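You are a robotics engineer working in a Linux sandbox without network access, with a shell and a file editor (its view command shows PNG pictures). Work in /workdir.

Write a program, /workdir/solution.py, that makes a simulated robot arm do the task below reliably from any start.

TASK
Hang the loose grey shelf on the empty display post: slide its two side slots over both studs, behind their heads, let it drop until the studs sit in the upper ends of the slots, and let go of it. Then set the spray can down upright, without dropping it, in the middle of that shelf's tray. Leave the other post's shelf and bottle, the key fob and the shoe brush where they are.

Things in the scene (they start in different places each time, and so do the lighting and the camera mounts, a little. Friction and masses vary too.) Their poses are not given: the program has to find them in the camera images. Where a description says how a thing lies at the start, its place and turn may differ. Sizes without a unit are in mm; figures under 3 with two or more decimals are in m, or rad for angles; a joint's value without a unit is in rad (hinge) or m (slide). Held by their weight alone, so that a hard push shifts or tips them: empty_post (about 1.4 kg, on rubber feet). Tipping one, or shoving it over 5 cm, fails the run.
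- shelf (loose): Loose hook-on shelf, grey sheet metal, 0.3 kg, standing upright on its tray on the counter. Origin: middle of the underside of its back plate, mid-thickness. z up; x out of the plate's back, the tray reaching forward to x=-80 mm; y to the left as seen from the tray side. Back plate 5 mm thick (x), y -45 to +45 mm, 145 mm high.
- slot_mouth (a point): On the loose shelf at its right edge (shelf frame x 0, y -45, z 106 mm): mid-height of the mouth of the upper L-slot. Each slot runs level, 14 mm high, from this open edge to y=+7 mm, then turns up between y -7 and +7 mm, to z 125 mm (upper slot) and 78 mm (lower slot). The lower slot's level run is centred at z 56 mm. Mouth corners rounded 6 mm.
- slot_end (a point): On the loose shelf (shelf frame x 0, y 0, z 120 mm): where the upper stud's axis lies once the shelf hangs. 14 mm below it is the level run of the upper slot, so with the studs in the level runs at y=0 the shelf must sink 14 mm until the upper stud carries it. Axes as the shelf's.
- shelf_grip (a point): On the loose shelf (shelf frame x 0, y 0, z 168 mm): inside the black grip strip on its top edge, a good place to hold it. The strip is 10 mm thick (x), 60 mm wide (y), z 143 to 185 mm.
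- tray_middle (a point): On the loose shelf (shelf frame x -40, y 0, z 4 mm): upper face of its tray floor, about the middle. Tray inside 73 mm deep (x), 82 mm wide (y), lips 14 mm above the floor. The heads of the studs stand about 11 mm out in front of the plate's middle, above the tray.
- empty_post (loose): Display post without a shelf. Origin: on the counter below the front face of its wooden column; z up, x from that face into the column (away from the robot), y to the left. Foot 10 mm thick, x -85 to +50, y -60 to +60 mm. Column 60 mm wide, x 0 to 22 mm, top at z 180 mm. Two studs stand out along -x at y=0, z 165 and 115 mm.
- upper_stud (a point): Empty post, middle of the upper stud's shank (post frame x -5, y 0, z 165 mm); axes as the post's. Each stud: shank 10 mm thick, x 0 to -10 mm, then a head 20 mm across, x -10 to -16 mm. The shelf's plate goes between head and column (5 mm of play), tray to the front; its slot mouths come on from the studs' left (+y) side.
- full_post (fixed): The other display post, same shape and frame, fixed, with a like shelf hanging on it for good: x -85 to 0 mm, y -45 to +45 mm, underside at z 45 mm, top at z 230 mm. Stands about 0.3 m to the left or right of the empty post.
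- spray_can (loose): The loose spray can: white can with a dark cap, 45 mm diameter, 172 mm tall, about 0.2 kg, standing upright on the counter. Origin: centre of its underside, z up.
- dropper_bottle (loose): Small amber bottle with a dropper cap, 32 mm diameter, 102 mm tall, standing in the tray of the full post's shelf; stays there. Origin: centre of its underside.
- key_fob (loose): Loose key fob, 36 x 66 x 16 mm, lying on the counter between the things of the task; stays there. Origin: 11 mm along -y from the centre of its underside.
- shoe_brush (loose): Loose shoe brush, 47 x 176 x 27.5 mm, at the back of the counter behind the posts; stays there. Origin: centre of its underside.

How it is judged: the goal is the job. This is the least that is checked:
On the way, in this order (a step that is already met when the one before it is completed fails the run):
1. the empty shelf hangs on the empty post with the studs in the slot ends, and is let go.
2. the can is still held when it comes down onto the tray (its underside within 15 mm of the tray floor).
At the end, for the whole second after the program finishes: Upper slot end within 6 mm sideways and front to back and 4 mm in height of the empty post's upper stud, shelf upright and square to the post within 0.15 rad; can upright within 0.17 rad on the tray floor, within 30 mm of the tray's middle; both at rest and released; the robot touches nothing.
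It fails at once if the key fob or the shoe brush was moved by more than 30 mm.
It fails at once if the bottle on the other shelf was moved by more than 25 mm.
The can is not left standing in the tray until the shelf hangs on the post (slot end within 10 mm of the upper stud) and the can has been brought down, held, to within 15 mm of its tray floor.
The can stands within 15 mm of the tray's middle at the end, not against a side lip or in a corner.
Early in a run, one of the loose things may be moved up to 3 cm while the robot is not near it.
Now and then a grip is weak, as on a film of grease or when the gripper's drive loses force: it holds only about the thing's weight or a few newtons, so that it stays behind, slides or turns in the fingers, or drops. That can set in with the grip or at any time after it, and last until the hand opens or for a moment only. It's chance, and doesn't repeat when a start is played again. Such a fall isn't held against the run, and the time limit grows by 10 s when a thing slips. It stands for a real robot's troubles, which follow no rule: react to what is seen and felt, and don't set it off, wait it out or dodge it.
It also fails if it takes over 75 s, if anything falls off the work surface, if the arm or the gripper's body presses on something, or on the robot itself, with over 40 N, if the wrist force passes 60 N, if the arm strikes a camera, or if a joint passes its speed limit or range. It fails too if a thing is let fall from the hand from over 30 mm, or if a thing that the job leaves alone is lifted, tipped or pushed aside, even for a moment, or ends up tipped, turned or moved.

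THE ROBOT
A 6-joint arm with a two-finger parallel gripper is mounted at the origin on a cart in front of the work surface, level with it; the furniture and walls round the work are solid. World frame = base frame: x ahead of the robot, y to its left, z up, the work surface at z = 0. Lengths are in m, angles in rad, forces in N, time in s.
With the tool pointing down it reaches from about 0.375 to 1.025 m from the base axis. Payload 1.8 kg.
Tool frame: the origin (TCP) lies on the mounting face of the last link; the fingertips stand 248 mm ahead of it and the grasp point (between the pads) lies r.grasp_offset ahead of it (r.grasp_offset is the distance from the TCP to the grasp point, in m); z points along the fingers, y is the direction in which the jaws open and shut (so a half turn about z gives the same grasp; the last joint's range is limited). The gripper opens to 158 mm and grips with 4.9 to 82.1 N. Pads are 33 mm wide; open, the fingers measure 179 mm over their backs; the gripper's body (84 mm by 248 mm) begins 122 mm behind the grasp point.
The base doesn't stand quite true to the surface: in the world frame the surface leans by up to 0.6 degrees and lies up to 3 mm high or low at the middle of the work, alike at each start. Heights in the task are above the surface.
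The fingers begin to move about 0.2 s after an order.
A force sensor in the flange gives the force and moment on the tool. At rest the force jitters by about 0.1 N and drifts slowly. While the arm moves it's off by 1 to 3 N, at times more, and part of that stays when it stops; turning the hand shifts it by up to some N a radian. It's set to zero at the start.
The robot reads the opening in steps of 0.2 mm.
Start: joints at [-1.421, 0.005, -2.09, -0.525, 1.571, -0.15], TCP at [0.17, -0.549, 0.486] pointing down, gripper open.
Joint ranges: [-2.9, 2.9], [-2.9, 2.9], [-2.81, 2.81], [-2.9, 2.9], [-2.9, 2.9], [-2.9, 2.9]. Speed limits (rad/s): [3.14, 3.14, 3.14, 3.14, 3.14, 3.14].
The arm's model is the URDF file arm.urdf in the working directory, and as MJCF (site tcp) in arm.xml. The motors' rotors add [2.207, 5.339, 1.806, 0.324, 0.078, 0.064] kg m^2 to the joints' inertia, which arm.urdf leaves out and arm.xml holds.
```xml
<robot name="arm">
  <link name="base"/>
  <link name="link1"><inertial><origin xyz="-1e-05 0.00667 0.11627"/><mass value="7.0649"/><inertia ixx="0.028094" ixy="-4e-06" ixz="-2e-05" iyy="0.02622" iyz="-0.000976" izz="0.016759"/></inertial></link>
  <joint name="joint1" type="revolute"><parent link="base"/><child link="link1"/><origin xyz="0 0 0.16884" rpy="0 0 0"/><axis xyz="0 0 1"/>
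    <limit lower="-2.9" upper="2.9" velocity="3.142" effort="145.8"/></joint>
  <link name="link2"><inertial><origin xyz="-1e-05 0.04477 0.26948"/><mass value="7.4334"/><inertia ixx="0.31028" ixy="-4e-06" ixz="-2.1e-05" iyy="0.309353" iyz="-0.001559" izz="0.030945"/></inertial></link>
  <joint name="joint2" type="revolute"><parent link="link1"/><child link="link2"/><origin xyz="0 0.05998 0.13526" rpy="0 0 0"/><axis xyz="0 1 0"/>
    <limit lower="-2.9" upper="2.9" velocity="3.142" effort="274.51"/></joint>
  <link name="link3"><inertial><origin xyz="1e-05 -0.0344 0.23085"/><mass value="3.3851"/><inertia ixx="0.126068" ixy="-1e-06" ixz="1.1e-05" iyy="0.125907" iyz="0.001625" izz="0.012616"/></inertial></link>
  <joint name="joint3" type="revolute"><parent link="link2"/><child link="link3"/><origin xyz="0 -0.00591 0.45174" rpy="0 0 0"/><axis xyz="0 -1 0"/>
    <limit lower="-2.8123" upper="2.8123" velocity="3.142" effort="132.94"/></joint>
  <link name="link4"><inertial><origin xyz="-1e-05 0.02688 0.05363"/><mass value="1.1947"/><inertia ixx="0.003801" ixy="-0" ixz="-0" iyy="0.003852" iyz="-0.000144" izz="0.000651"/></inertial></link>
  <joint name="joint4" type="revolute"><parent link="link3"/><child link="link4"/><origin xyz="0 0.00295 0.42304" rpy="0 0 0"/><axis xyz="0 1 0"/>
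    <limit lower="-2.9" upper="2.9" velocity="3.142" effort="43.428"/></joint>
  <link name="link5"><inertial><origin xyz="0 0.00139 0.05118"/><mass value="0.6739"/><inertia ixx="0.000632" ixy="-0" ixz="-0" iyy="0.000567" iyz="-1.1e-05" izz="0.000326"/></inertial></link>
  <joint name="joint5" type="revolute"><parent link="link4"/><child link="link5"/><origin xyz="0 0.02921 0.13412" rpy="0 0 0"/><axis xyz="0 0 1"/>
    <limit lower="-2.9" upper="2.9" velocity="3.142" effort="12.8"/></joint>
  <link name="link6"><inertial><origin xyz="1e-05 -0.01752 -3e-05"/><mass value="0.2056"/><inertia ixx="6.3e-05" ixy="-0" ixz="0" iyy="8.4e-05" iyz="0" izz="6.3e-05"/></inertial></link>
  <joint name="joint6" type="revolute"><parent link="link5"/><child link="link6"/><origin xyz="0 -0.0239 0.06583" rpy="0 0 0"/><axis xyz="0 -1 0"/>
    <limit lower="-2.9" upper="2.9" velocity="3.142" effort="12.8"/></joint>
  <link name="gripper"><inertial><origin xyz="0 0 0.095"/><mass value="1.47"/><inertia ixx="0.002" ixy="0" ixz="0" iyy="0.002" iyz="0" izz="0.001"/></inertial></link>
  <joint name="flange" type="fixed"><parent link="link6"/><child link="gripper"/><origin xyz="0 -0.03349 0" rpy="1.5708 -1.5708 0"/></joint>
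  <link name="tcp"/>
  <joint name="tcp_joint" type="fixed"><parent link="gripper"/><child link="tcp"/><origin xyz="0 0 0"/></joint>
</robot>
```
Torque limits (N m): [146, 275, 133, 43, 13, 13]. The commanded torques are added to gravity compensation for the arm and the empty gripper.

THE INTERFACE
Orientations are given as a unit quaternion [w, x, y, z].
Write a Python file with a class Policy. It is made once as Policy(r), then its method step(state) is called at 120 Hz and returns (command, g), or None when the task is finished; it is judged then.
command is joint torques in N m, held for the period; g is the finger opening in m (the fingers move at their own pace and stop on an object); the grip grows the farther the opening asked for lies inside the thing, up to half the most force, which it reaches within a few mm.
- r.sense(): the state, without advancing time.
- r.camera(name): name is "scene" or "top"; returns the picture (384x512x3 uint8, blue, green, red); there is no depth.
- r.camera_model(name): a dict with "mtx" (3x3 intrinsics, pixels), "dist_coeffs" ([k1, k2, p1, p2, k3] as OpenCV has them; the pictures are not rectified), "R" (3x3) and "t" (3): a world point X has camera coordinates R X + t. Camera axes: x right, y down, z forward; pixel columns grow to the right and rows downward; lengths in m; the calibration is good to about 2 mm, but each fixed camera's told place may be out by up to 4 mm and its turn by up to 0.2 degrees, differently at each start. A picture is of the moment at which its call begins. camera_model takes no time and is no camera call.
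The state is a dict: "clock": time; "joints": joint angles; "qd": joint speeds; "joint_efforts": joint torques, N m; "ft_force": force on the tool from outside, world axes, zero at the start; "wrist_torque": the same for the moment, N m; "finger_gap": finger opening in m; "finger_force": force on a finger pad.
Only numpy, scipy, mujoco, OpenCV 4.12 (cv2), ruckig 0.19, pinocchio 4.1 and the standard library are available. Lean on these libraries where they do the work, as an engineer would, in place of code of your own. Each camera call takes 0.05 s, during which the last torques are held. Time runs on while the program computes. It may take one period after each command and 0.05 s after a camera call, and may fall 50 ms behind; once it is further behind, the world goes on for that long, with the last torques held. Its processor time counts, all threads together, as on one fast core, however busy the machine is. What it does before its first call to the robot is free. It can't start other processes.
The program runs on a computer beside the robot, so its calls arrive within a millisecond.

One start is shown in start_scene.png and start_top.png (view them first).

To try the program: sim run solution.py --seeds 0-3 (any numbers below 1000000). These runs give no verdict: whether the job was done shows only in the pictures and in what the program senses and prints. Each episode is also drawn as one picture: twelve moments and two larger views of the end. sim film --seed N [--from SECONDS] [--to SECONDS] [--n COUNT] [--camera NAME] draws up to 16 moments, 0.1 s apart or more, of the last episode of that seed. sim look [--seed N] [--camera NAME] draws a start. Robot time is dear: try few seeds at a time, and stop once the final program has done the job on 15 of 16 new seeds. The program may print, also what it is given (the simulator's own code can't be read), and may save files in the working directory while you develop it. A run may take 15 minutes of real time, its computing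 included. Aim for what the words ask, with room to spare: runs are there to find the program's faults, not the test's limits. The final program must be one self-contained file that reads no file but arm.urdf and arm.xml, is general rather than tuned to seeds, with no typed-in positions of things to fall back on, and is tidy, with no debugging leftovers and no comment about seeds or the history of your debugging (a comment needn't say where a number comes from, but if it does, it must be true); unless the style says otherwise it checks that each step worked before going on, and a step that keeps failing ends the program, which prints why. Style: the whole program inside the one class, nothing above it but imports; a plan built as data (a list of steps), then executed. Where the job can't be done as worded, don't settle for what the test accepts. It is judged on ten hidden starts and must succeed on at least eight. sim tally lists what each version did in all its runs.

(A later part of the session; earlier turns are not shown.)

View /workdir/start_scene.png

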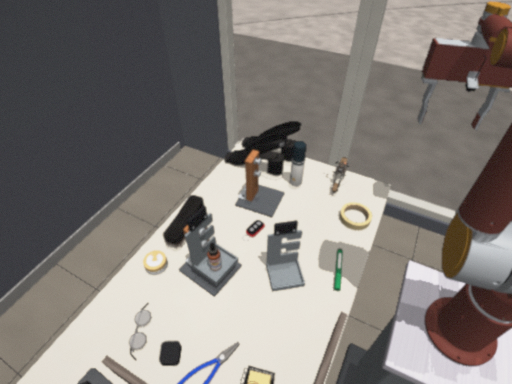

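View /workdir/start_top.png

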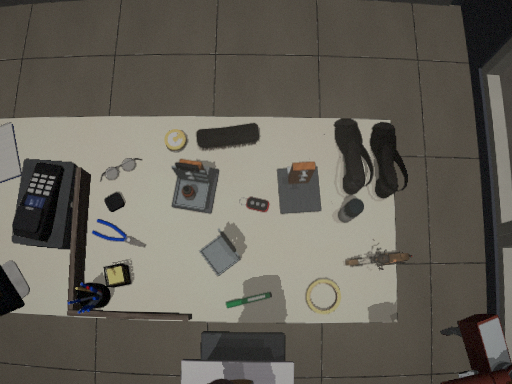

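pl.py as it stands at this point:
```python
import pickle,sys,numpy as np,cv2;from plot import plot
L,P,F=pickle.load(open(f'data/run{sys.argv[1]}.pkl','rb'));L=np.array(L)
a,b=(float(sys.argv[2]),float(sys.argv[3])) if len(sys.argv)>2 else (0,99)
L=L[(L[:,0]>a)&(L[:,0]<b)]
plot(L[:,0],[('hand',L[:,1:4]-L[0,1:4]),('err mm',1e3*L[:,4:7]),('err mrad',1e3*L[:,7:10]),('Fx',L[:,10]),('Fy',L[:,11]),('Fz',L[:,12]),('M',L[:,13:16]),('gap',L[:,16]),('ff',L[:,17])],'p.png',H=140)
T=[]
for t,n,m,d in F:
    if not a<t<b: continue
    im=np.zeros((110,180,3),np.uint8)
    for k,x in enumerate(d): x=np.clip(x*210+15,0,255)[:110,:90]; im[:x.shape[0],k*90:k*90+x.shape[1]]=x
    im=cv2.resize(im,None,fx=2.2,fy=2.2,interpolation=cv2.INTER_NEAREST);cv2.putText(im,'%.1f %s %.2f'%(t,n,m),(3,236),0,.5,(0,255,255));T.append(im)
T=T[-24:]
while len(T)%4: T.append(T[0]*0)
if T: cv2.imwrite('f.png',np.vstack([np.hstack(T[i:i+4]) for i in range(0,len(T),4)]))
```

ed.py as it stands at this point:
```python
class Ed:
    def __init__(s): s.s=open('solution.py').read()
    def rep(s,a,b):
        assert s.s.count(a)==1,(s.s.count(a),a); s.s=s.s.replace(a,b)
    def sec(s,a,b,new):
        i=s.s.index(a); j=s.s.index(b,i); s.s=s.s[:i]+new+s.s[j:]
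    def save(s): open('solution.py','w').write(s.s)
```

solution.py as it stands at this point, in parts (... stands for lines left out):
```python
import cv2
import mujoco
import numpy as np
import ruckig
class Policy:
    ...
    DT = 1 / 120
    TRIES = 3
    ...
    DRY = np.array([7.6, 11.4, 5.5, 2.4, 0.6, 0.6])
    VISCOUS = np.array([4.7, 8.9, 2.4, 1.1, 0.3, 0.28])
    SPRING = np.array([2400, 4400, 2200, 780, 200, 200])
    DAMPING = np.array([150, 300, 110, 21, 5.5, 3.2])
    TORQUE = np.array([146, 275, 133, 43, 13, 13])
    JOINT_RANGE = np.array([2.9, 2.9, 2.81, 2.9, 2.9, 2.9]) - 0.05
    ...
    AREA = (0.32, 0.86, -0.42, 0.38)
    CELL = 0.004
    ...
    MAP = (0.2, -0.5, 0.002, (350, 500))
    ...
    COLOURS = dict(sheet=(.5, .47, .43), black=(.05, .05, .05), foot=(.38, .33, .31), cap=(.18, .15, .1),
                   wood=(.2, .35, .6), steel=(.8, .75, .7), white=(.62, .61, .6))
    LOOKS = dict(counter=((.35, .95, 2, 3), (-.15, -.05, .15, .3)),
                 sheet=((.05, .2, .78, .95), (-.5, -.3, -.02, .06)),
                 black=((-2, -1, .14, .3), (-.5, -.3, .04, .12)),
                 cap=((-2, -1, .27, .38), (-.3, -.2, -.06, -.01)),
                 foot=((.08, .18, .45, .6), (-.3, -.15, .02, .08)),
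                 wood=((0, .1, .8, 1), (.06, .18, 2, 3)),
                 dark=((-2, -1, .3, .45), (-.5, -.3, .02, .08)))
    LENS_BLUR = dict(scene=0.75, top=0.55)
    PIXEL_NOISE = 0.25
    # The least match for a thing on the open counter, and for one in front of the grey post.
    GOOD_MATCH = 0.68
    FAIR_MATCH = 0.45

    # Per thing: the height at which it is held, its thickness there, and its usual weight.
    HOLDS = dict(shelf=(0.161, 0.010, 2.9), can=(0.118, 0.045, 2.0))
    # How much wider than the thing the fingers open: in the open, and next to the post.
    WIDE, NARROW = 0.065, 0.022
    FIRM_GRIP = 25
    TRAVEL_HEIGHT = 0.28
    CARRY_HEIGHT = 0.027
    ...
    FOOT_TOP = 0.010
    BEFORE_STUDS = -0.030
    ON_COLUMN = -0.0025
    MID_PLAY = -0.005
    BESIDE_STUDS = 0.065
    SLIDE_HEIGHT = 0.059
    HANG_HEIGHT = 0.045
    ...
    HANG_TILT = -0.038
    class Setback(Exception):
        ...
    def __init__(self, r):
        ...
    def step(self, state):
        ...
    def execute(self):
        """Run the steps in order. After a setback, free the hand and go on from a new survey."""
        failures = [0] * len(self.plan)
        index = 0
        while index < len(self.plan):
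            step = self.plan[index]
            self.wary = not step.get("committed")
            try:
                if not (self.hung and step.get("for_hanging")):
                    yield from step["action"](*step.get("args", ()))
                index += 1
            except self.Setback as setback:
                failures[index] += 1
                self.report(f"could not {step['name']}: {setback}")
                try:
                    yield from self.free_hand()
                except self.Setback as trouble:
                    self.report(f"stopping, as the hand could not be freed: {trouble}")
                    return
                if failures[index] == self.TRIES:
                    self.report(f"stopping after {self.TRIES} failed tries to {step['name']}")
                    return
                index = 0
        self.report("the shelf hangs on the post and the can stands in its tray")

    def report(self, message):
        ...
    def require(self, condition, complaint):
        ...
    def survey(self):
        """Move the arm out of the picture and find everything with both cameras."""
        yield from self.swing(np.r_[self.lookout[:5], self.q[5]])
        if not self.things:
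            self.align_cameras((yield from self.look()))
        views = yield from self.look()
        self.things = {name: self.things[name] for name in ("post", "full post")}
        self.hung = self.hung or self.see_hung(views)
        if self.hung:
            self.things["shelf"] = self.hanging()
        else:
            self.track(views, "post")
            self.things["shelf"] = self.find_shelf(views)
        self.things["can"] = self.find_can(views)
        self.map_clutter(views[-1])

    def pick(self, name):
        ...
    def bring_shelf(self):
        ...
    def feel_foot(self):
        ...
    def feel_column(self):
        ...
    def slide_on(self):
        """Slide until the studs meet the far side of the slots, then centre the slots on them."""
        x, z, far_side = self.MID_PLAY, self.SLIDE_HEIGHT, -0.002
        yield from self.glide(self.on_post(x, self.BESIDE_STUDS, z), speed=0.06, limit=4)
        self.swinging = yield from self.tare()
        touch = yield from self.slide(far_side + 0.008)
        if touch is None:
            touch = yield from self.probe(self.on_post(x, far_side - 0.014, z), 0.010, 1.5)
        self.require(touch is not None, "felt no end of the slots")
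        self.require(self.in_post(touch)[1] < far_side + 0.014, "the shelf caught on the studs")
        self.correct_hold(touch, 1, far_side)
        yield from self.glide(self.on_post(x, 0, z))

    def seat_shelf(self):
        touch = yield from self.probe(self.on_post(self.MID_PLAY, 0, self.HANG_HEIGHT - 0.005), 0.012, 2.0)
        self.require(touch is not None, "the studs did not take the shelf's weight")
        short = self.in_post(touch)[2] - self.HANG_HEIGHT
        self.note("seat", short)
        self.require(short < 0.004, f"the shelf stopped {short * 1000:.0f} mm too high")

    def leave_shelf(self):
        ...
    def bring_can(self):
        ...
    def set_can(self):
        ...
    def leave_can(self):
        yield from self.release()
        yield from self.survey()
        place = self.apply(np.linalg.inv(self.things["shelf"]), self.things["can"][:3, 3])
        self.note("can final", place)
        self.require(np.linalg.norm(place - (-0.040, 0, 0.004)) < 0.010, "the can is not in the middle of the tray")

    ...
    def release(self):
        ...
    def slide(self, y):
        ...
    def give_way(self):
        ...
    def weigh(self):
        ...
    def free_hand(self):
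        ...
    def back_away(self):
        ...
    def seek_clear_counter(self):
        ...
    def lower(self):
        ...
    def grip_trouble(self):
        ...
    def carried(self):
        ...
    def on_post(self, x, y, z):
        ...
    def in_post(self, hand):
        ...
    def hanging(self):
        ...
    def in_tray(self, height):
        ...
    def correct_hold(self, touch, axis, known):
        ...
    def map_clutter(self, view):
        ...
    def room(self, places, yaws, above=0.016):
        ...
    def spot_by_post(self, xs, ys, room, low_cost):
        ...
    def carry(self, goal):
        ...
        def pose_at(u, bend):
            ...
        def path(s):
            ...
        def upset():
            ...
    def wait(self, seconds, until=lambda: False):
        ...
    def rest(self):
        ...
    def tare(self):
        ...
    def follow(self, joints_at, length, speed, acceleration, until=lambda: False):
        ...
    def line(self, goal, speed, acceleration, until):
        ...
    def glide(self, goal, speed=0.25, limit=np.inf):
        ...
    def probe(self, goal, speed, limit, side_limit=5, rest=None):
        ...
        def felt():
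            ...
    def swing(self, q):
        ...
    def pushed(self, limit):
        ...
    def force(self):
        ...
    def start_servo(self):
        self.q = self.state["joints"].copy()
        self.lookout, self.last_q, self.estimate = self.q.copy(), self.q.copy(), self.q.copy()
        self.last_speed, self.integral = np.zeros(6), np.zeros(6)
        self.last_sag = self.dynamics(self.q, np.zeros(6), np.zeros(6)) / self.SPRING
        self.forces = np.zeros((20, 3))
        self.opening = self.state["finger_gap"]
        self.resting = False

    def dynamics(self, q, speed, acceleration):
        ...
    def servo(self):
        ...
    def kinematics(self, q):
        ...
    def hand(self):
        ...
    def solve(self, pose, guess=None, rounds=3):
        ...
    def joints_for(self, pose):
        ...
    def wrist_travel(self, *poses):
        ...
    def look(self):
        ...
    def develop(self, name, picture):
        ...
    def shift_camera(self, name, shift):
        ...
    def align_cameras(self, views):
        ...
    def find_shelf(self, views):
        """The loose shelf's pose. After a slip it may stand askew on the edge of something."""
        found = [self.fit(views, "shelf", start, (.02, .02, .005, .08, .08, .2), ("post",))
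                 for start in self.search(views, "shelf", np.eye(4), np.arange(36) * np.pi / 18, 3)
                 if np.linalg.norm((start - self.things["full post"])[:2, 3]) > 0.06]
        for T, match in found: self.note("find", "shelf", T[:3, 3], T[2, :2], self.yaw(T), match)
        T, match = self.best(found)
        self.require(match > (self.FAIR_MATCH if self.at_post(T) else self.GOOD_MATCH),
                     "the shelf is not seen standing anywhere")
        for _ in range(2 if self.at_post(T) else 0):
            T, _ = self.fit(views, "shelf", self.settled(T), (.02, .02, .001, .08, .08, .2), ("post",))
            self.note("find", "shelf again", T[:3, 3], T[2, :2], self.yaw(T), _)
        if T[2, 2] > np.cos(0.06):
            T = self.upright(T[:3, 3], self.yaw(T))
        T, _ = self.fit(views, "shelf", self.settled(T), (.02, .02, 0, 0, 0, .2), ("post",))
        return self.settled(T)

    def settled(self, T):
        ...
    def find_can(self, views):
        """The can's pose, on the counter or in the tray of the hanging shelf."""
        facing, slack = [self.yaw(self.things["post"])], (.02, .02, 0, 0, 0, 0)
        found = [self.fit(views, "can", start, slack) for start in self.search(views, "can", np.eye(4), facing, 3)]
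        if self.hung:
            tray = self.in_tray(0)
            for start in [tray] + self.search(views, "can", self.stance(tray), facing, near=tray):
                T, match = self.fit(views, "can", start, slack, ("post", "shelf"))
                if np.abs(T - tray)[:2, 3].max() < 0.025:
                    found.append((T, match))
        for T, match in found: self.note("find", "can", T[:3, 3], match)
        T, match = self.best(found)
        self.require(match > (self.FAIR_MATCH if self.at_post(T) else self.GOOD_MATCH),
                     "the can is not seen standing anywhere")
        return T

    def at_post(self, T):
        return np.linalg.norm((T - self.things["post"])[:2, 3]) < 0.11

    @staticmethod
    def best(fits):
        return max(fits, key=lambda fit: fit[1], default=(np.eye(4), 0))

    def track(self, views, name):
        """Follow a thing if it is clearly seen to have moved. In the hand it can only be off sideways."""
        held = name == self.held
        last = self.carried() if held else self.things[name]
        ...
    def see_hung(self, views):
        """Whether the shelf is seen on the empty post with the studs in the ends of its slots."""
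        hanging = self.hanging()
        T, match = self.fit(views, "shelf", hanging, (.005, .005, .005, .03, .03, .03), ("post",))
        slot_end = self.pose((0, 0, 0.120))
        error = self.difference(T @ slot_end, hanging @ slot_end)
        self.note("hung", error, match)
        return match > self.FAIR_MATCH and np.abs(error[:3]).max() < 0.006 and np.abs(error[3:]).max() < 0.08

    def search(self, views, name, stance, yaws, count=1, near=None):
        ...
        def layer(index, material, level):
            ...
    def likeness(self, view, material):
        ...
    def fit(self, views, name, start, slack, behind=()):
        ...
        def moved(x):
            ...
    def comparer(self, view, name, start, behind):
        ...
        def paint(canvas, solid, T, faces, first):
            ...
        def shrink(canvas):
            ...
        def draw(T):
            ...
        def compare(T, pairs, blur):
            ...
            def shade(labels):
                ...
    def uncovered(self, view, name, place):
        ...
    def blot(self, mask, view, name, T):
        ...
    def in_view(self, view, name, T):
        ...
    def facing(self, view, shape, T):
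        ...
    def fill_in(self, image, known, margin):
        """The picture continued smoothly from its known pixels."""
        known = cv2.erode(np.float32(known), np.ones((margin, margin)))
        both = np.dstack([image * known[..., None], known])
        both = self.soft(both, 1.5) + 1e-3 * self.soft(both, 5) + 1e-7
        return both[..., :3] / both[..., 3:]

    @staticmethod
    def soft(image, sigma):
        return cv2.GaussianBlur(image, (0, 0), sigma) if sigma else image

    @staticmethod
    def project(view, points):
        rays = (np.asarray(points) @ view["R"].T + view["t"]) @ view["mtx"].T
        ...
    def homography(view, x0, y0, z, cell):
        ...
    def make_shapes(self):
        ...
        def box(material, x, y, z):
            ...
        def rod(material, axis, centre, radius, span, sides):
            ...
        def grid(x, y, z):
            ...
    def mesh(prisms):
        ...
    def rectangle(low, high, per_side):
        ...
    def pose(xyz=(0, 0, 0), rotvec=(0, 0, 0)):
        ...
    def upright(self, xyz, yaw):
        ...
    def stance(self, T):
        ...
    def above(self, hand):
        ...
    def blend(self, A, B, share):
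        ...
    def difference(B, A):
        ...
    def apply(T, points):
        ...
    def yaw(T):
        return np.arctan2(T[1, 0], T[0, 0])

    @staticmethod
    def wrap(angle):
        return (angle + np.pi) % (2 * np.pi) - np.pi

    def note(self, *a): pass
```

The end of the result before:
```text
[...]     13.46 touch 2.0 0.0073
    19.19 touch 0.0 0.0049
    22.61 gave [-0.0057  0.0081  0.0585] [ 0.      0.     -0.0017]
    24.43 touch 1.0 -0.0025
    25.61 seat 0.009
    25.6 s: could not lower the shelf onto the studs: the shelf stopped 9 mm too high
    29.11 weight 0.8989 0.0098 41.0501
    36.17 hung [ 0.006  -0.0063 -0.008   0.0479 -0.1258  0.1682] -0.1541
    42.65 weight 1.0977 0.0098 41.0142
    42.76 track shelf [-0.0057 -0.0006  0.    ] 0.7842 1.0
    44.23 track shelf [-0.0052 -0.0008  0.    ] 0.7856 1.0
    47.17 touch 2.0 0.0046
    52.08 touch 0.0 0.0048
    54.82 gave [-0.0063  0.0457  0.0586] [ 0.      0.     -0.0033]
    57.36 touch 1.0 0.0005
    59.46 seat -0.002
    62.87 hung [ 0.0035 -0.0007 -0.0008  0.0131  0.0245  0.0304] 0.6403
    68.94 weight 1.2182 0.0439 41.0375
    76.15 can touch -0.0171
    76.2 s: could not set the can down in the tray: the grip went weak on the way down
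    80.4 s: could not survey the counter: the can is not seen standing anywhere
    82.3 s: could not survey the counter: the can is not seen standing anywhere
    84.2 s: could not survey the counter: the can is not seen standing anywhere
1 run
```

```bash
cd /workdir; grep -E "find can" run.log | tail -5; python pl.py 11 19 29; rm pics/part*; for t in 72 72.5 73 73.5 74 75 76.5 80; do sim film --seed 11 --from $t --to $t --n 1; done >l; python -c "
import cv2,numpy as np
I=[cv2.imread(l.split()[1]) for l in open('l')]
T=[cv2.convertScaleAbs(cv2.resize(i[200:360,200:320],None,fx=3.2,fy=3.2,interpolation=cv2.INTER_CUBIC),alpha=1.2) for k,i in enumerate(I)]
cv2.imwrite('z1.png',np.vstack([np.hstack(T[i:i+4]) for i in (0,4)]))"
```

View /workdir/z1.png

View /workdir/p.png

```text
    80.40 find can [0.6209 0.1547 0.0478] -0.395
    82.33 find can [ 0.647  -0.1044  0.    ] 0.6544
    82.33 find can [0.6207 0.1548 0.0478] -0.4032
    84.22 find can [ 0.6471 -0.1044  0.    ] 0.6549
    84.22 find can [0.6207 0.1547 0.0478] -0.3982
```

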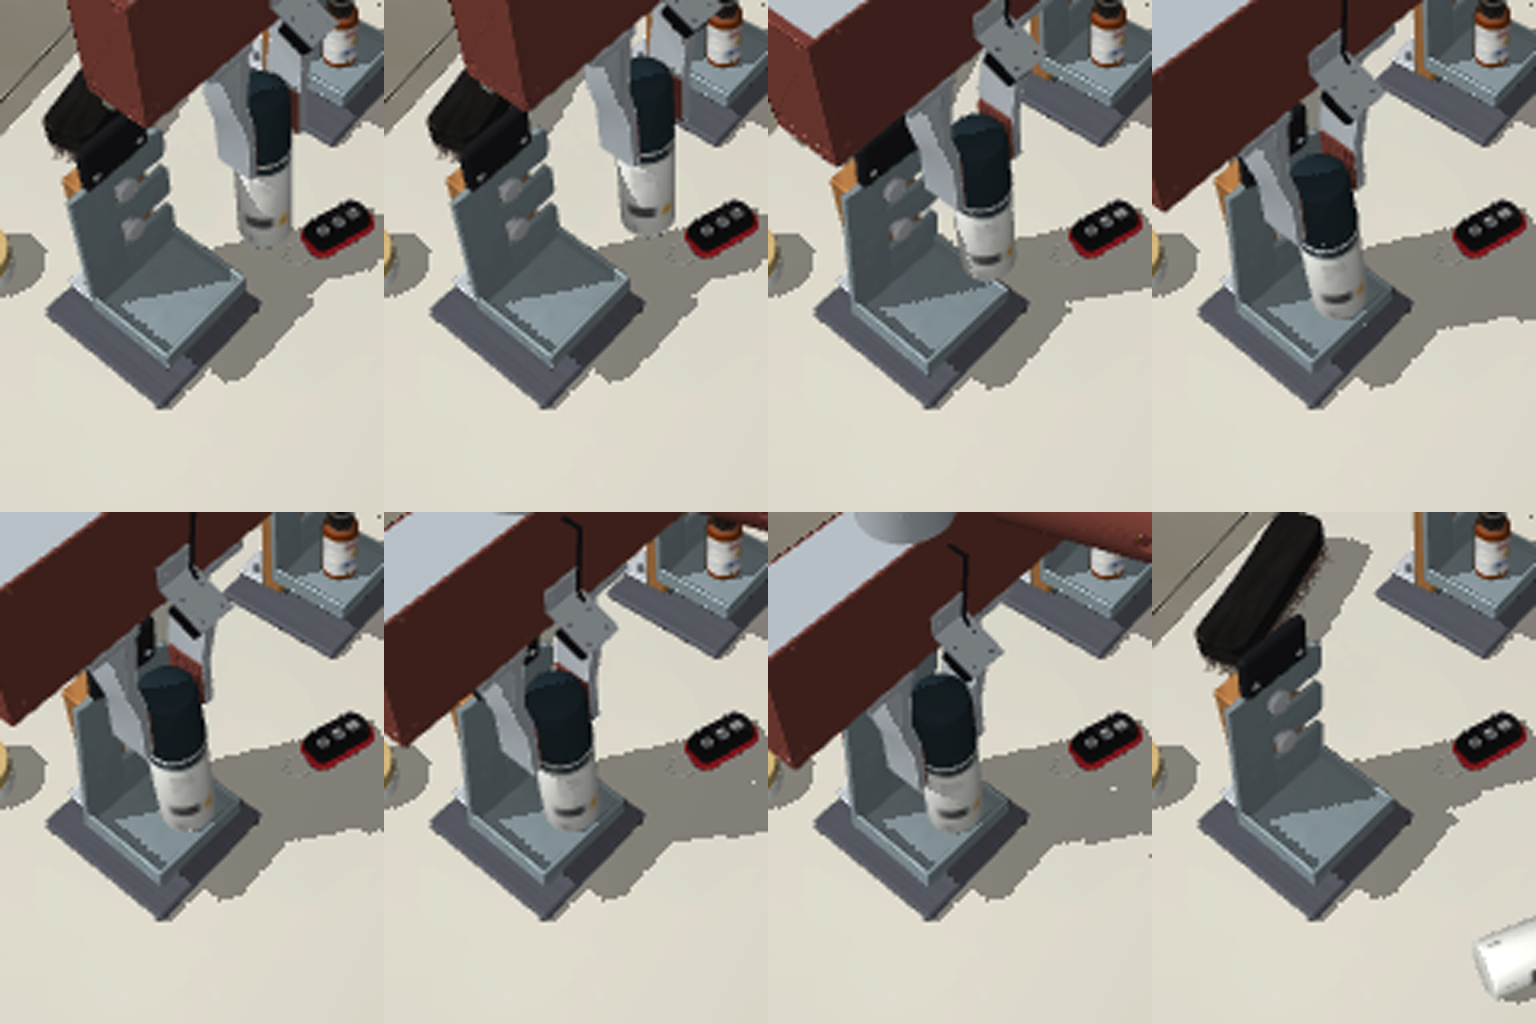

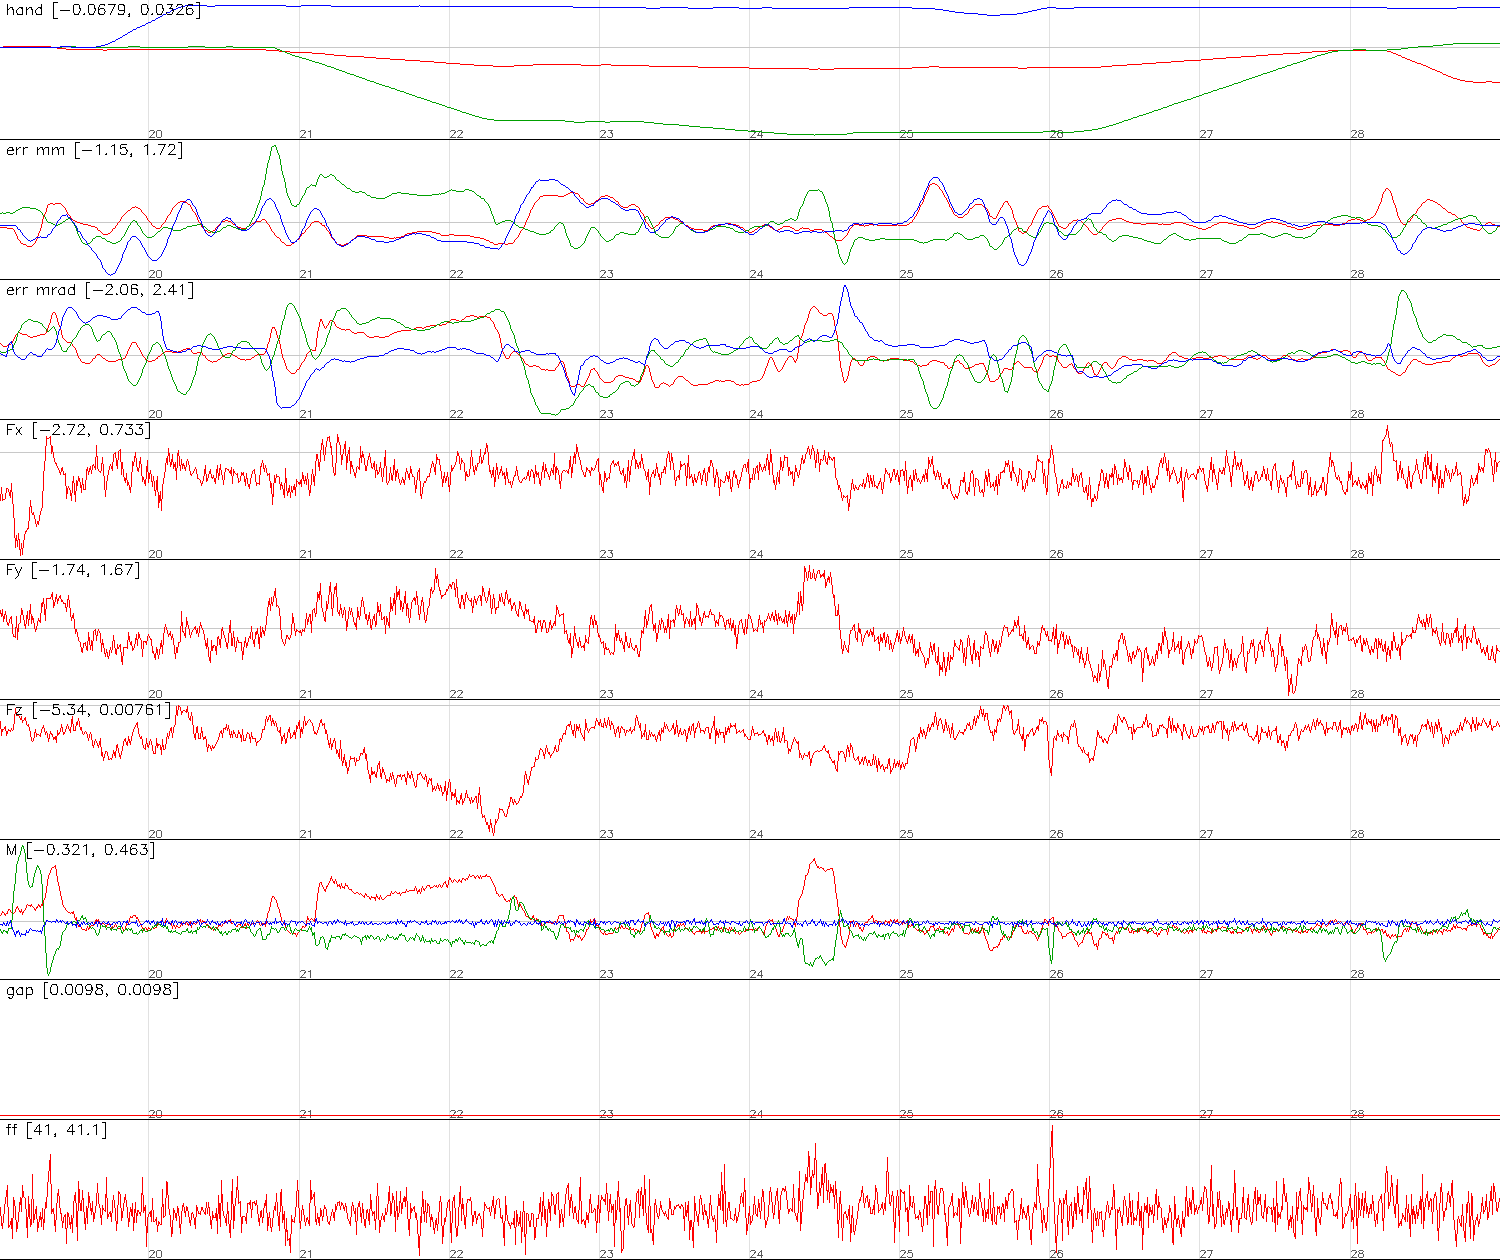

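```bash
cd /workdir; python - <<'E'
from ed import Ed
import re
e=Ed()
e.rep("        touch = yield from self.probe(self.on_post(self.MID_PLAY, 0, self.HANG_HEIGHT - 0.005), 0.012, 2.0)\n",
"        goal = self.on_post(self.MID_PLAY, 0, self.HANG_HEIGHT - 0.006)\n        touch = yield from self.probe(goal, 0.012, 2.2, rest=self.swinging)\n")
e.rep("        yield from self.glide(self.on_post(x, 0, z))\n","        yield from self.glide(self.on_post(x, 0, z))\n        yield from self.wait(0.2)\n")
e.rep('''        found = [self.fit(views, "can", start, slack) for start in self.search(views, "can", np.eye(4), facing, 3)]
''','''        found = [self.fit(views, "can", start, slack) for start in self.search(views, "can", np.eye(4), facing, 3)
                 if not self.at_post(start, "full post")]
''')
e.rep('''if np.linalg.norm((start - self.things["full post"])[:2, 3]) > 0.06]''','''if not self.at_post(start, "full post", 0.06)]''')
e.sec("    def at_post(","    @staticmethod\n    def best",'''    def at_post(self, T, post="post", distance=0.11):
        return np.linalg.norm((T - self.things[post])[:2, 3]) < distance

''')
e.rep("FAIR_MATCH = 0.45","FAIR_MATCH = 0.42")
e.rep("np.abs(error[:3]).max() < 0.006 and np.abs(error[3:]).max() < 0.08","np.abs(error[:3]).max() < 0.007 and np.abs(error[3:]).max() < 0.1")
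e.rep('''        yield from self.swing(np.r_[self.lookout[:5], self.q[5]])
        if not self.things:
''','''        if self.things:
            yield from self.swing(np.r_[self.lookout[:5], self.q[5]])
        else:
''')
e.rep("        self.lookout, self.last_q, self.estimate = self.q.copy(), self.q.copy(), self.q.copy()\n","        self.last_q, self.estimate = self.q.copy(), self.q.copy()\n        self.lookout = self.solve(self.above(self.hand()), self.q, 10)\n")
e.rep('''        self.require(np.linalg.norm(place - (-0.040, 0, 0.004)) < 0.010, "the can is not in the middle of the tray")
''','''        miss = np.linalg.norm(place - (-0.040, 0, 0.004))
        self.require(miss < 0.010, f"the can is seen {miss * 1000:.0f} mm from the tray's middle")
        self.report(f"the shelf hangs on the post, and the can is seen {miss * 1000:.0f} mm from the tray's middle")
''')
e.rep('''        self.report("the shelf hangs on the post and the can stands in its tray")
''','')
e.save()
open('noted.py','w').write(e.s)
s=e.s
s=re.sub(r"\n +(for T, match in found: )?self\.note\(.*","",s)
s=s.replace("\n    def note(self, *a): pass\n","")
open('solution.py','w').write(s)
E
grep -n note solution.py; awk 'length>120' solution.py; sed -n 1,560p solution.py
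```

```text
import cv2
import mujoco
import numpy as np
import ruckig


class Policy:
    """Hangs the loose shelf on the empty post, then stands the spray can in its tray.

    Things are found by fitting drawn models of them to the pictures; the last millimetres of the
    hanging are found by touch. Poses are 4x4 matrices. The hand's origin is the grasp point.
    The steps of the plan are generators that yield once per control period.
    """

    DT = 1 / 120
    TRIES = 3

    # The drives: dry and viscous friction, stiffness of the gears, damping gain, torque limit.
    DRY = np.array([7.6, 11.4, 5.5, 2.4, 0.6, 0.6])
    VISCOUS = np.array([4.7, 8.9, 2.4, 1.1, 0.3, 0.28])
    SPRING = np.array([2400, 4400, 2200, 780, 200, 200])
    DAMPING = np.array([150, 300, 110, 21, 5.5, 3.2])
    TORQUE = np.array([146, 275, 133, 43, 13, 13])
    JOINT_RANGE = np.array([2.9, 2.9, 2.81, 2.9, 2.9, 2.9]) - 0.05

    # The part of the counter that is searched (x from, to, y from, to) and its grid.
    AREA = (0.32, 0.86, -0.42, 0.38)
    CELL = 0.004
    # The map for finding a way: x and y of its corner, side of a cell, number of cells.
    MAP = (0.2, -0.5, 0.002, (350, 500))

    # Materials, with black 0 and the counter 1: usual colour, and the spans (rising from 0 to 1,
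    # then falling) of brightness and of red minus blue in which they are looked for.
    COLOURS = dict(sheet=(.5, .47, .43), black=(.05, .05, .05), foot=(.38, .33, .31), cap=(.18, .15, .1),
                   wood=(.2, .35, .6), steel=(.8, .75, .7), white=(.62, .61, .6))
    LOOKS = dict(counter=((.35, .95, 2, 3), (-.15, -.05, .15, .3)),
                 sheet=((.05, .2, .78, .95), (-.5, -.3, -.02, .06)),
                 black=((-2, -1, .14, .3), (-.5, -.3, .04, .12)),
                 cap=((-2, -1, .27, .38), (-.3, -.2, -.06, -.01)),
                 foot=((.08, .18, .45, .6), (-.3, -.15, .02, .08)),
                 wood=((0, .1, .8, 1), (.06, .18, 2, 3)),
                 dark=((-2, -1, .3, .45), (-.5, -.3, .02, .08)))
    LENS_BLUR = dict(scene=0.75, top=0.55)
    PIXEL_NOISE = 0.25
    # The least match for a thing on the open counter, and for one in front of the grey post.
    GOOD_MATCH = 0.68
    FAIR_MATCH = 0.42

    # Per thing: the height at which it is held, its thickness there, and its usual weight.
    HOLDS = dict(shelf=(0.161, 0.010, 2.9), can=(0.118, 0.045, 2.0))
    # How much wider than the thing the fingers open: in the open, and next to the post.
    WIDE, NARROW = 0.065, 0.022
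    FIRM_GRIP = 25
    TRAVEL_HEIGHT = 0.28
    CARRY_HEIGHT = 0.027

    # Places of the shelf's origin in the post's frame.
    FOOT_TOP = 0.010
    BEFORE_STUDS = -0.030
    ON_COLUMN = -0.0025
    MID_PLAY = -0.005
    BESIDE_STUDS = 0.065
    SLIDE_HEIGHT = 0.059
    HANG_HEIGHT = 0.045
    # Hanging, the shelf leans forward by the play behind the studs' heads.
    HANG_TILT = -0.038

    class Setback(Exception):
        """A step did not work."""

    def __init__(self, r):
        cv2.setNumThreads(1)
        self.r = r
        self.model = mujoco.MjModel.from_xml_path("arm.xml")
        self.data = mujoco.MjData(self.model)
        self.shapes = self.make_shapes()
        self.cameras = {}
        self.things = {}
        self.clutter = None
        self.held = None
        self.hold = None
        self.hung = False
        self.wary = True
        self.weakened = False
        self.empty = None
        self.swinging = None
        self.loose = 0
        self.task = None
        # Steps "for_hanging" are passed over once the shelf hangs. In steps that are "committed"
        # the thing is so near its seat that a weakening grip is best met by going on.
        self.plan = [
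            dict(name="survey the counter", action=self.survey),
            dict(name="pick up the shelf", action=self.pick, args=["shelf"], for_hanging=True),
            dict(name="bring the shelf to the post", action=self.bring_shelf, for_hanging=True),
            dict(name="feel for the post's foot", action=self.feel_foot, for_hanging=True),
            dict(name="feel for the column", action=self.feel_column, for_hanging=True),
            dict(name="slide the slots over the studs", action=self.slide_on, for_hanging=True, committed=True),
            dict(name="lower the shelf onto the studs", action=self.seat_shelf, for_hanging=True, committed=True),
            dict(name="leave the shelf hanging", action=self.leave_shelf, for_hanging=True),
            dict(name="pick up the can", action=self.pick, args=["can"]),
            dict(name="bring the can to the shelf", action=self.bring_can),
            dict(name="set the can down in the tray", action=self.set_can, committed=True),
            dict(name="leave the can standing", action=self.leave_can),
        ]

    # ------------------------------------------------------------------ running the plan

    def step(self, state):
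        self.state = state
        if self.task is None:
            self.start_servo()
            self.task = self.execute()
        self.forces = np.vstack([self.forces[1:], state["ft_force"]])
        try:
            next(self.task)
        except StopIteration:
            return None
        return self.servo(), self.opening

    def execute(self):
        """Run the steps in order. After a setback, free the hand and go on from a new survey."""
        failures = [0] * len(self.plan)
        index = 0
        while index < len(self.plan):
            step = self.plan[index]
            self.wary = not step.get("committed")
            try:
                if not (self.hung and step.get("for_hanging")):
                    yield from step["action"](*step.get("args", ()))
                index += 1
            except self.Setback as setback:
                failures[index] += 1
                self.report(f"could not {step['name']}: {setback}")
                try:
                    yield from self.free_hand()
                except self.Setback as trouble:
                    self.report(f"stopping, as the hand could not be freed: {trouble}")
                    return
                if failures[index] == self.TRIES:
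                    self.report(f"stopping after {self.TRIES} failed tries to {step['name']}")
                    return
                index = 0

    def report(self, message):
        print(f"{self.state['clock']:.1f} s: {message}")

    def require(self, condition, complaint):
        if not condition:
            raise self.Setback(complaint)

    # ------------------------------------------------------------------ the steps

    def survey(self):
        """Move the arm out of the picture and find everything with both cameras."""
        if self.things:
            yield from self.swing(np.r_[self.lookout[:5], self.q[5]])
        else:
            self.align_cameras((yield from self.look()))
        views = yield from self.look()
        self.things = {name: self.things[name] for name in ("post", "full post")}
        self.hung = self.hung or self.see_hung(views)
        if self.hung:
            self.things["shelf"] = self.hanging()
        else:
            self.track(views, "post")
            self.things["shelf"] = self.find_shelf(views)
        self.things["can"] = self.find_can(views)
        self.map_clutter(views[-1])

    def pick(self, name):
        height, thickness, _ = self.HOLDS[name]
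        cramped = self.at_post(self.things[name])
        jaws = np.pi / 2 if name == "shelf" else 0
        holds = [self.pose((0, 0, height), (0, 0, jaws + flip)) @ self.pose(rotvec=(np.pi, 0, 0))
                 for flip in (0, np.pi)]
        hold = min(holds, key=lambda h: self.wrist_travel(self.things[name] @ h, self.things["post"] @ h))
        self.loose = thickness + self.NARROW
        self.opening = self.loose if cramped else thickness + self.WIDE
        yield from self.swing(self.joints_for(self.above(self.things[name] @ hold)))
        self.track((yield from self.look()), name)
        yield from self.glide(self.above(self.things[name] @ hold))
        yield from self.glide(self.things[name] @ hold, speed=0.05 if cramped else 0.15, limit=4)
        self.track((yield from self.look()), name)
        grasp = self.things[name] @ hold
        yield from self.glide(grasp, speed=0.05, limit=4)
        self.opening = self.loose
        self.empty = yield from self.tare()
        while self.opening > thickness - 0.010:
            self.opening = max(self.opening - 0.06 * self.DT, thickness - 0.010)
            yield
        yield from self.wait(0.6, lambda: self.state["finger_force"] > self.FIRM_GRIP + 10)
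        gap = self.state["finger_gap"]
        self.require(abs(gap - thickness) < 0.004, f"the fingers closed to {gap * 1000:.0f} mm")
        self.held, self.hold, self.weakened = name, hold, False
        yield from self.wait(0.1)
        yield from self.glide(self.pose((0, 0, self.CARRY_HEIGHT)) @ grasp, speed=0.08)
        self.require((yield from self.weigh()) > 0.4, f"the {name} did not come up with the hand")

    def bring_shelf(self):
        """Carry the shelf to the post, looking before and on the way whether things were moved."""
        for patch in (dict(xs=(-0.12, -0.03), ys=(-0.08, 0.15), room=0.04, low_cost=3),
                      dict(xs=(-0.05, -0.025), ys=(-0.04, 0.065), room=0.018, low_cost=20)):
            views = yield from self.look()
            for name in ("post", "can", "shelf"):
                self.track(views, name)
            yield from self.carry(self.spot_by_post(**patch))

    def feel_foot(self):
        """Stand the tray on the post's foot, which gives the height of the slots to the studs."""
        x, y, _ = self.in_post(self.hand())
        touch = yield from self.probe(self.on_post(x, y, self.FOOT_TOP - 0.013), 0.015, 2.0)
        self.require(touch is not None, "felt no foot")
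        slid = self.correct_hold(touch, 2, self.FOOT_TOP)
        self.require(abs(slid) < 0.010, "the shelf does not sit in the fingers as it should")
        yield from self.glide(self.on_post(x, y, self.CARRY_HEIGHT))

    def feel_column(self):
        """Lay the plate against the strip of column beside the studs, and back off into the play.

        Meeting a stud's head, or nothing at all, means that the shelf is too far to one side.
        """
        y, z = self.BESIDE_STUDS, self.CARRY_HEIGHT
        for _ in range(self.TRIES):
            yield from self.rest()
            yield from self.carry(self.things["post"] @ self.pose((self.BEFORE_STUDS, y, z)))
            head = yield from self.probe(self.on_post(self.ON_COLUMN - 0.009, y, z), 0.025, 1.8)
            touch = None
            if head is None:
                touch = yield from self.probe(self.on_post(self.ON_COLUMN + 0.009, y, z), 0.008, 1.2)
            if touch is not None:
                self.correct_hold(touch, 0, self.ON_COLUMN)
                yield from self.glide(self.on_post(self.MID_PLAY, y, z))
                return
            yield from self.glide(self.on_post(self.BEFORE_STUDS, y, z))
            self.hold = self.pose((0, -0.009 if head is None else 0.009, 0)) @ self.hold
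        raise self.Setback("felt no column")

    def slide_on(self):
        """Slide until the studs meet the far side of the slots, then centre the slots on them."""
        x, z, far_side = self.MID_PLAY, self.SLIDE_HEIGHT, -0.002
        yield from self.glide(self.on_post(x, self.BESIDE_STUDS, z), speed=0.06, limit=4)
        self.swinging = yield from self.tare()
        touch = yield from self.slide(far_side + 0.008)
        if touch is None:
            touch = yield from self.probe(self.on_post(x, far_side - 0.014, z), 0.010, 1.5)
        self.require(touch is not None, "felt no end of the slots")
        self.require(self.in_post(touch)[1] < far_side + 0.014, "the shelf caught on the studs")
        self.correct_hold(touch, 1, far_side)
        yield from self.glide(self.on_post(x, 0, z))
        yield from self.wait(0.2)

    def seat_shelf(self):
        goal = self.on_post(self.MID_PLAY, 0, self.HANG_HEIGHT - 0.006)
        touch = yield from self.probe(goal, 0.012, 2.2, rest=self.swinging)
        self.require(touch is not None, "the studs did not take the shelf's weight")
        short = self.in_post(touch)[2] - self.HANG_HEIGHT
        self.require(short < 0.004, f"the shelf stopped {short * 1000:.0f} mm too high")

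    def leave_shelf(self):
        """Let go and see that the shelf hangs. Where the column was felt also corrects the cameras."""
        inward = self.things["post"][:3, 0]
        error = inward * (inward @ (self.hand() - self.carried())[:3, 3])
        for camera in self.cameras:
            self.shift_camera(camera, error)
        self.things = {name: self.pose(error) @ T for name, T in self.things.items()}
        yield from self.release()
        yield from self.survey()
        self.require(self.hung, "the shelf is not seen hanging")

    def bring_can(self):
        over = self.in_tray(0.026)
        if self.carried()[2, 3] < 0.06:
            yield from self.rest()
            spot = self.spot_by_post(xs=(-0.17, -0.06), ys=(-0.13, 0.13), room=0.025, low_cost=6)
            yield from self.carry(spot)
            spot[2, 3] = over[2, 3]
            yield from self.glide(spot @ self.hold, limit=5)

    def set_can(self):
        yield from self.glide(self.in_tray(0.026) @ self.hold, speed=0.12, limit=4)
        touch = yield from self.probe(self.in_tray(-0.020) @ self.hold, 0.02, 1.6)
        self.require(touch is not None, "felt no tray floor")
        height = (np.linalg.inv(self.in_tray(0)) @ touch @ np.linalg.inv(self.hold))[2, 3]
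        self.require(height < 0.009, "the can met something above the tray floor")
        self.require(not self.weakened, "the grip went weak on the way down")

    def leave_can(self):
        yield from self.release()
        yield from self.survey()
        place = self.apply(np.linalg.inv(self.things["shelf"]), self.things["can"][:3, 3])
        miss = np.linalg.norm(place - (-0.040, 0, 0.004))
        self.require(miss < 0.010, f"the can is seen {miss * 1000:.0f} mm from the tray's middle")
        self.report(f"the shelf hangs on the post, and the can is seen {miss * 1000:.0f} mm from the tray's middle")

    # ------------------------------------------------------------------ handling

    def release(self):
        """Open the hand and rise clear."""
        self.held = None
        self.opening = max(self.opening, self.loose)
        yield from self.wait(0.8, lambda: self.state["finger_gap"] > self.opening - 0.003)
        yield from self.glide(self.above(self.hand()))

    def slide(self, y):
        """Slide the shelf along the studs, giving way where they rub. Returns where it is blocked, or None."""
        given = np.zeros(3)
        for _ in range(2 * self.TRIES):
            goal = self.on_post(self.MID_PLAY, y, self.SLIDE_HEIGHT)
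            touch = yield from self.probe(goal, 0.04, 2.5, 6 if self.weakened else 3.5, self.swinging)
            if touch is None or self.weakened:
                break
            shift = yield from self.give_way()
            given += shift
            self.hold = self.pose(shift) @ self.hold
            if np.linalg.norm(shift) < 0.0005 or np.linalg.norm(given) > 0.008:
                break
        return touch

    def give_way(self):
        """Let the studs push the shelf up, down, in or out until they no longer press. Returns the shift."""
        axes, start, shift = self.things["post"][:3, :3], self.kinematics(self.q)[0], np.zeros(3)
        speed = np.zeros(3)
        for tick in range(round(1.2 / self.DT)):
            press = (self.force() - self.swinging) @ axes * (1, 0, 1)
            press -= np.clip(press, -0.9, 0.9)
            if tick > 20 and not press.any() or np.linalg.norm(shift) > 0.005:
                break
            speed += 0.2 * (np.clip(0.003 * press + 0.002 * np.sign(press), -0.01, 0.01) - speed)
            shift += speed * self.DT
            self.q = self.solve(self.pose(axes @ shift) @ start)
            yield from self.wait(self.DT)
        return shift

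    def weigh(self):
        """The share of the held thing's usual weight that the hand feels."""
        share = (self.empty - (yield from self.tare()))[2] / self.HOLDS[self.held][2]
        return share

    def free_hand(self):
        """Leave whatever is still in the hand where something carries it, and let go."""
        self.wary = False
        for action in (self.back_away, self.seek_clear_counter, self.lower):
            try:
                if self.held:
                    yield from action()
            except self.Setback as setback:
                self.report(f"while freeing the hand, {setback}")
        yield from self.release()

    def back_away(self):
        """Take the shelf off the studs and away from the column, unless it is nearly hung and barely held."""
        x, y, z = self.in_post(self.hand())
        if self.held != "shelf" or x < self.BEFORE_STUDS + 0.008 or abs(y) > 0.07:
            return
        if y < self.BESIDE_STUDS - 0.005:
            if self.weakened and y < 0.012:
                return
            z = self.SLIDE_HEIGHT
            yield from self.glide(self.on_post(x, y + 0.001, z), speed=0.02, limit=6)
            self.require((yield from self.slide(self.BESIDE_STUDS)) is None, "the shelf stuck on the studs")
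        yield from self.glide(self.on_post(self.BEFORE_STUDS, self.BESIDE_STUDS, z), speed=0.05, limit=4)

    def seek_clear_counter(self):
        """Carry the held thing over the nearest clear piece of counter, if it still hangs free."""
        now = self.carried()
        over_tray = self.hung and np.linalg.norm((now - self.in_tray(0))[:2, 3]) < 0.015
        at_column = self.held == "shelf" and np.linalg.norm(self.in_post(self.hand())[:2] / (0.02, 0.07)) < 1
        if over_tray or at_column or not 0.7 < (yield from self.weigh()) < 1.9:
            return
        yield from self.rest()
        steps = np.linspace(-0.2, 0.2, 41)
        places = now[:3, 3] + [(x, y, 0) for x in steps for y in steps]
        room = np.minimum(*self.room(places, self.yaw(now), above=0))
        lack = np.maximum(0.012 - room, 0) + np.maximum(0.40 - np.hypot(*places.T[:2]), 0)
        place = places[np.argmin(np.linalg.norm(places - now[:3, 3], axis=1) + 50 * lack)]
        yield from self.carry(self.upright(place, self.yaw(now)))

    def lower(self):
        """Lower the held thing until it stands on something."""
        now = self.carried()
        in_tray = self.hung and np.linalg.norm((now - self.in_tray(0))[:2, 3]) < 0.06
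        on_studs = self.held == "shelf" and np.linalg.norm(self.in_post(self.hand())[:2] / (0.02, 0.05)) < 1
        floor = self.HANG_HEIGHT - 0.003 if in_tray or on_studs else -0.005
        yield from self.probe(self.pose((0, 0, min(floor - now[2, 3], -0.001))) @ self.hand(), 0.04, 2.0)

    def grip_trouble(self):
        if self.held and self.state["finger_gap"] < self.HOLDS[self.held][1] - 0.005:
            name, self.held = self.held, None
            return f"the {name} slipped from the fingers"
        if self.held and self.state["finger_force"] < self.FIRM_GRIP:
            self.weakened = True
            if self.wary:
                return f"the grip on the {self.held} went weak"
        return None

    def carried(self):
        return self.hand() @ np.linalg.inv(self.hold)

    def on_post(self, x, y, z):
        """The hand's pose that puts the held shelf at a place in the post's frame."""
        return self.things["post"] @ self.pose((x, y, z)) @ self.hold

    def in_post(self, hand):
        """The place of the held thing in the post's frame, for a pose of the hand."""
        return (np.linalg.inv(self.things["post"]) @ hand @ np.linalg.inv(self.hold))[:3, 3]

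    def hanging(self):
        return self.things["post"] @ self.pose((self.ON_COLUMN, 0, self.HANG_HEIGHT), (0, self.HANG_TILT, 0))

    def in_tray(self, height):
        """The can's pose over the tray's middle, 2 mm forward to stay clear of the studs' heads."""
        return self.hanging() @ self.pose((-0.042, 0, 0.004 + height))

    def correct_hold(self, touch, axis, known):
        """Take a touch as proof of the held shelf's place along one axis of the post."""
        error = self.in_post(touch)[axis] - known
        self.hold = self.pose(np.eye(3)[axis] * error) @ self.hold
        return error

    # ------------------------------------------------------------------ finding a way

    def map_clutter(self, view):
        """Map the distance to whatever else lies on the counter: anything dark or coloured."""
        other = np.uint8((view["image"].mean(2) < 0.3) | (np.ptp(view["image"], axis=2) > 0.22))
        unknown = np.ones_like(other)
        for name, T in self.things.items():
            self.blot(unknown, view, name, T)
        other &= cv2.erode(unknown, np.ones((7, 7)))
        x0, y0, cell, size = self.MAP
        other = cv2.warpPerspective(other, self.homography(view, x0, y0, 0.01, cell), size[::-1],
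                                    flags=cv2.INTER_NEAREST | cv2.WARP_INVERSE_MAP)
        self.clutter = cv2.distanceTransform(1 - other, cv2.DIST_L2, 5) * cell

    def room(self, places, yaws, above=0.016):
        """The held thing's distances to the things' parts above a height, and to the clutter."""
        x0, y0, cell, size = self.MAP
        free = np.ones(size, np.uint8)
        for name, T in self.things.items():
            if name != self.held:
                points = self.apply(T, self.shapes[name]["points"])
                cells = np.int32((points[points[:, 2] > above, 1::-1] - (y0, x0)) / cell + 0.5)
                cv2.fillConvexPoly(free, cv2.convexHull(cells), 0)
        turned = np.exp(1j * np.asarray(yaws))[..., None] * (self.shapes[self.held]["outline"] @ (1, 1j))
        z = ((places[..., :2] - (x0, y0)) @ (1, 1j))[..., None] + turned
        cells = np.int32(z.real / cell + 0.5).clip(0, size[0] - 1), np.int32(z.imag / cell + 0.5).clip(0, size[1] - 1)
        return (cv2.distanceTransform(free, cv2.DIST_L2, 5) * cell)[cells].min(-1), self.clutter[cells].min(-1)

    def spot_by_post(self, xs, ys, room, low_cost):
        """A pose for the held thing in a patch of the post's frame: roomy, near, and easy to get to."""
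        post, now = self.things["post"], self.carried()[:3, 3]
        spots = np.array([(x, y, self.CARRY_HEIGHT) for x in np.linspace(*xs, 10) for y in np.linspace(*ys, 22)])
        places = self.apply(post, spots)
        tall, low = self.room(np.linspace(places, now, 12), self.yaw(post))
        cost = (np.linalg.norm(spots, axis=1) + 0.7 * np.linalg.norm(places - now, axis=1)
                - 12 * np.minimum(tall[0], room) - low_cost * np.minimum(low[0], 0.012)
                - 20 * np.minimum(tall[:8].min(0), 0.012))
        best = cost.argmin()
        return post @ self.pose(spots[best])

    def carry(self, goal):
        """Carry the held thing upright round what is in the way, or over it if there is no gap."""
        start, middle = self.carried(), self.shapes[self.held]["middle"]
        a, b = self.apply(start, middle), self.apply(goal, middle)
        q = self.joints_for(goal @ self.hold)
        turn = self.wrap(self.yaw(goal) - self.yaw(start))
        turn += 2 * np.pi * np.round(((q[0] - q[5]) - (self.q[0] - self.q[5]) - turn) / (2 * np.pi))
        steps = np.linspace(-1, 1, 15) * min(0.2, np.linalg.norm(b - a))
        bends = np.array([(x, y, 0) for x in steps for y in steps])

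        def pose_at(u, bend):
            yaw = self.yaw(start) + turn * u
            swung = np.stack([np.cos(yaw), np.sin(yaw), 0 * yaw], -1) * middle[0]
            u = np.asarray(u)[..., None]
            return a + u * (b - a) + 2 * u * (1 - u) * bend - swung, yaw

        u = np.linspace(0, 1, 25)
        places, yaws = pose_at(u, bends[:, None])
        tall, low = self.room(places, yaws)
        lengths = np.linalg.norm(np.diff(places, axis=1), axis=2).sum(1)
        wanted = np.minimum(0.035, np.minimum(tall[0, 0] + 0.1 * u, tall[0, -1] + 0.1 * (1 - u)))
        best = np.argmin(lengths + 0.3 * np.linalg.norm(bends, axis=1) + 15 * (wanted - tall).max(1)
                         + 15 * np.maximum(0.015 - low, 0).mean(1))
        gap = tall[best].min() >= min(0.010, 0.7 * tall[best, 0], 0.7 * tall[best, -1])
        rise = np.array([0, 0, 0 if gap else 0.22])

        def path(s):
            place, yaw = pose_at(np.float64(s), bends[best])
            return self.upright(place + rise, yaw) @ self.hold

        yield from self.glide(path(0))
        yield from self.wait(0.2 if rise.any() else 0)
        pushed, loaded = self.pushed(5 + 8 * abs(turn)), self.forces[:, 2].mean()

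        def upset():
            return pushed() or self.forces[-12:, 2].mean() > loaded + 1.7

        length = max(lengths[best], 0.12 * abs(turn))
        stopped = yield from self.follow(lambda s: self.solve(path(s)), length, 0.18, 0.5, upset)
        self.require(not stopped, f"the {self.held} touched something on the way")
        yield from self.glide(goal @ self.hold, limit=6)

    # ------------------------------------------------------------------ moving

    def wait(self, seconds, until=lambda: False):
        for _ in range(round(seconds / self.DT)):
            if until():
                return
            yield
            trouble = self.grip_trouble()
            self.require(not trouble, trouble)

    def rest(self):
        """Leave the arm standing on its friction until the next command, so that there is time to think."""
        yield from self.wait(0.1)
        self.resting = True
        yield
        self.resting = False

    def tare(self):
        """The force at rest."""
        yield from self.wait(0.22)
        return self.forces.mean(0)

    def follow(self, joints_at, length, speed, acceleration, until=lambda: False):
        """Run along a path given for 0 to 1; brake and return True if the condition comes true."""
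        if length < 1e-4:
            return False
        planner, now, ahead = ruckig.Ruckig(1, self.DT), ruckig.InputParameter(1), ruckig.OutputParameter(1)
        now.target_position, now.max_velocity = [length], [speed]
        now.max_acceleration, now.max_jerk = [acceleration], [acceleration / 0.22]
        stopped, trouble, result = False, None, ruckig.Result.Working
        while result == ruckig.Result.Working:
            trouble = trouble or self.grip_trouble()
            if not stopped and (trouble or until()):
                stopped = True
                now.control_interface = ruckig.ControlInterface.Velocity
                now.max_acceleration, now.max_jerk = [3 * acceleration], [60 * acceleration]
            result = planner.update(now, ahead)
            ahead.pass_to_input(now)
            self.q = joints_at(ahead.new_position[0] / length)
            yield
        self.require(not trouble, trouble)
        return stopped

    def line(self, goal, speed, acceleration, until):
        start = self.kinematics(self.q)[0]
        turn = np.linalg.norm(self.difference(goal, start)[3:])
        length = max(np.linalg.norm((goal - start)[:3, 3]), 0.15 * turn)
        return (yield from self.follow(lambda s: self.solve(self.blend(start, goal, s)),
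                                       length, speed, acceleration, until))

    def glide(self, goal, speed=0.25, limit=np.inf):
        """Move the hand straight to a pose, giving up if the force changes by more than the limit."""
        bumped = yield from self.line(goal, speed, 0.6, self.pushed(limit))
        self.require(not bumped, "bumped into something")

    def probe(self, goal, speed, limit, side_limit=5, rest=None):
        """Move slowly until a force resists or presses sideways. Returns the hand's pose then, or None."""
        if rest is None:
            rest = yield from self.tare()
```

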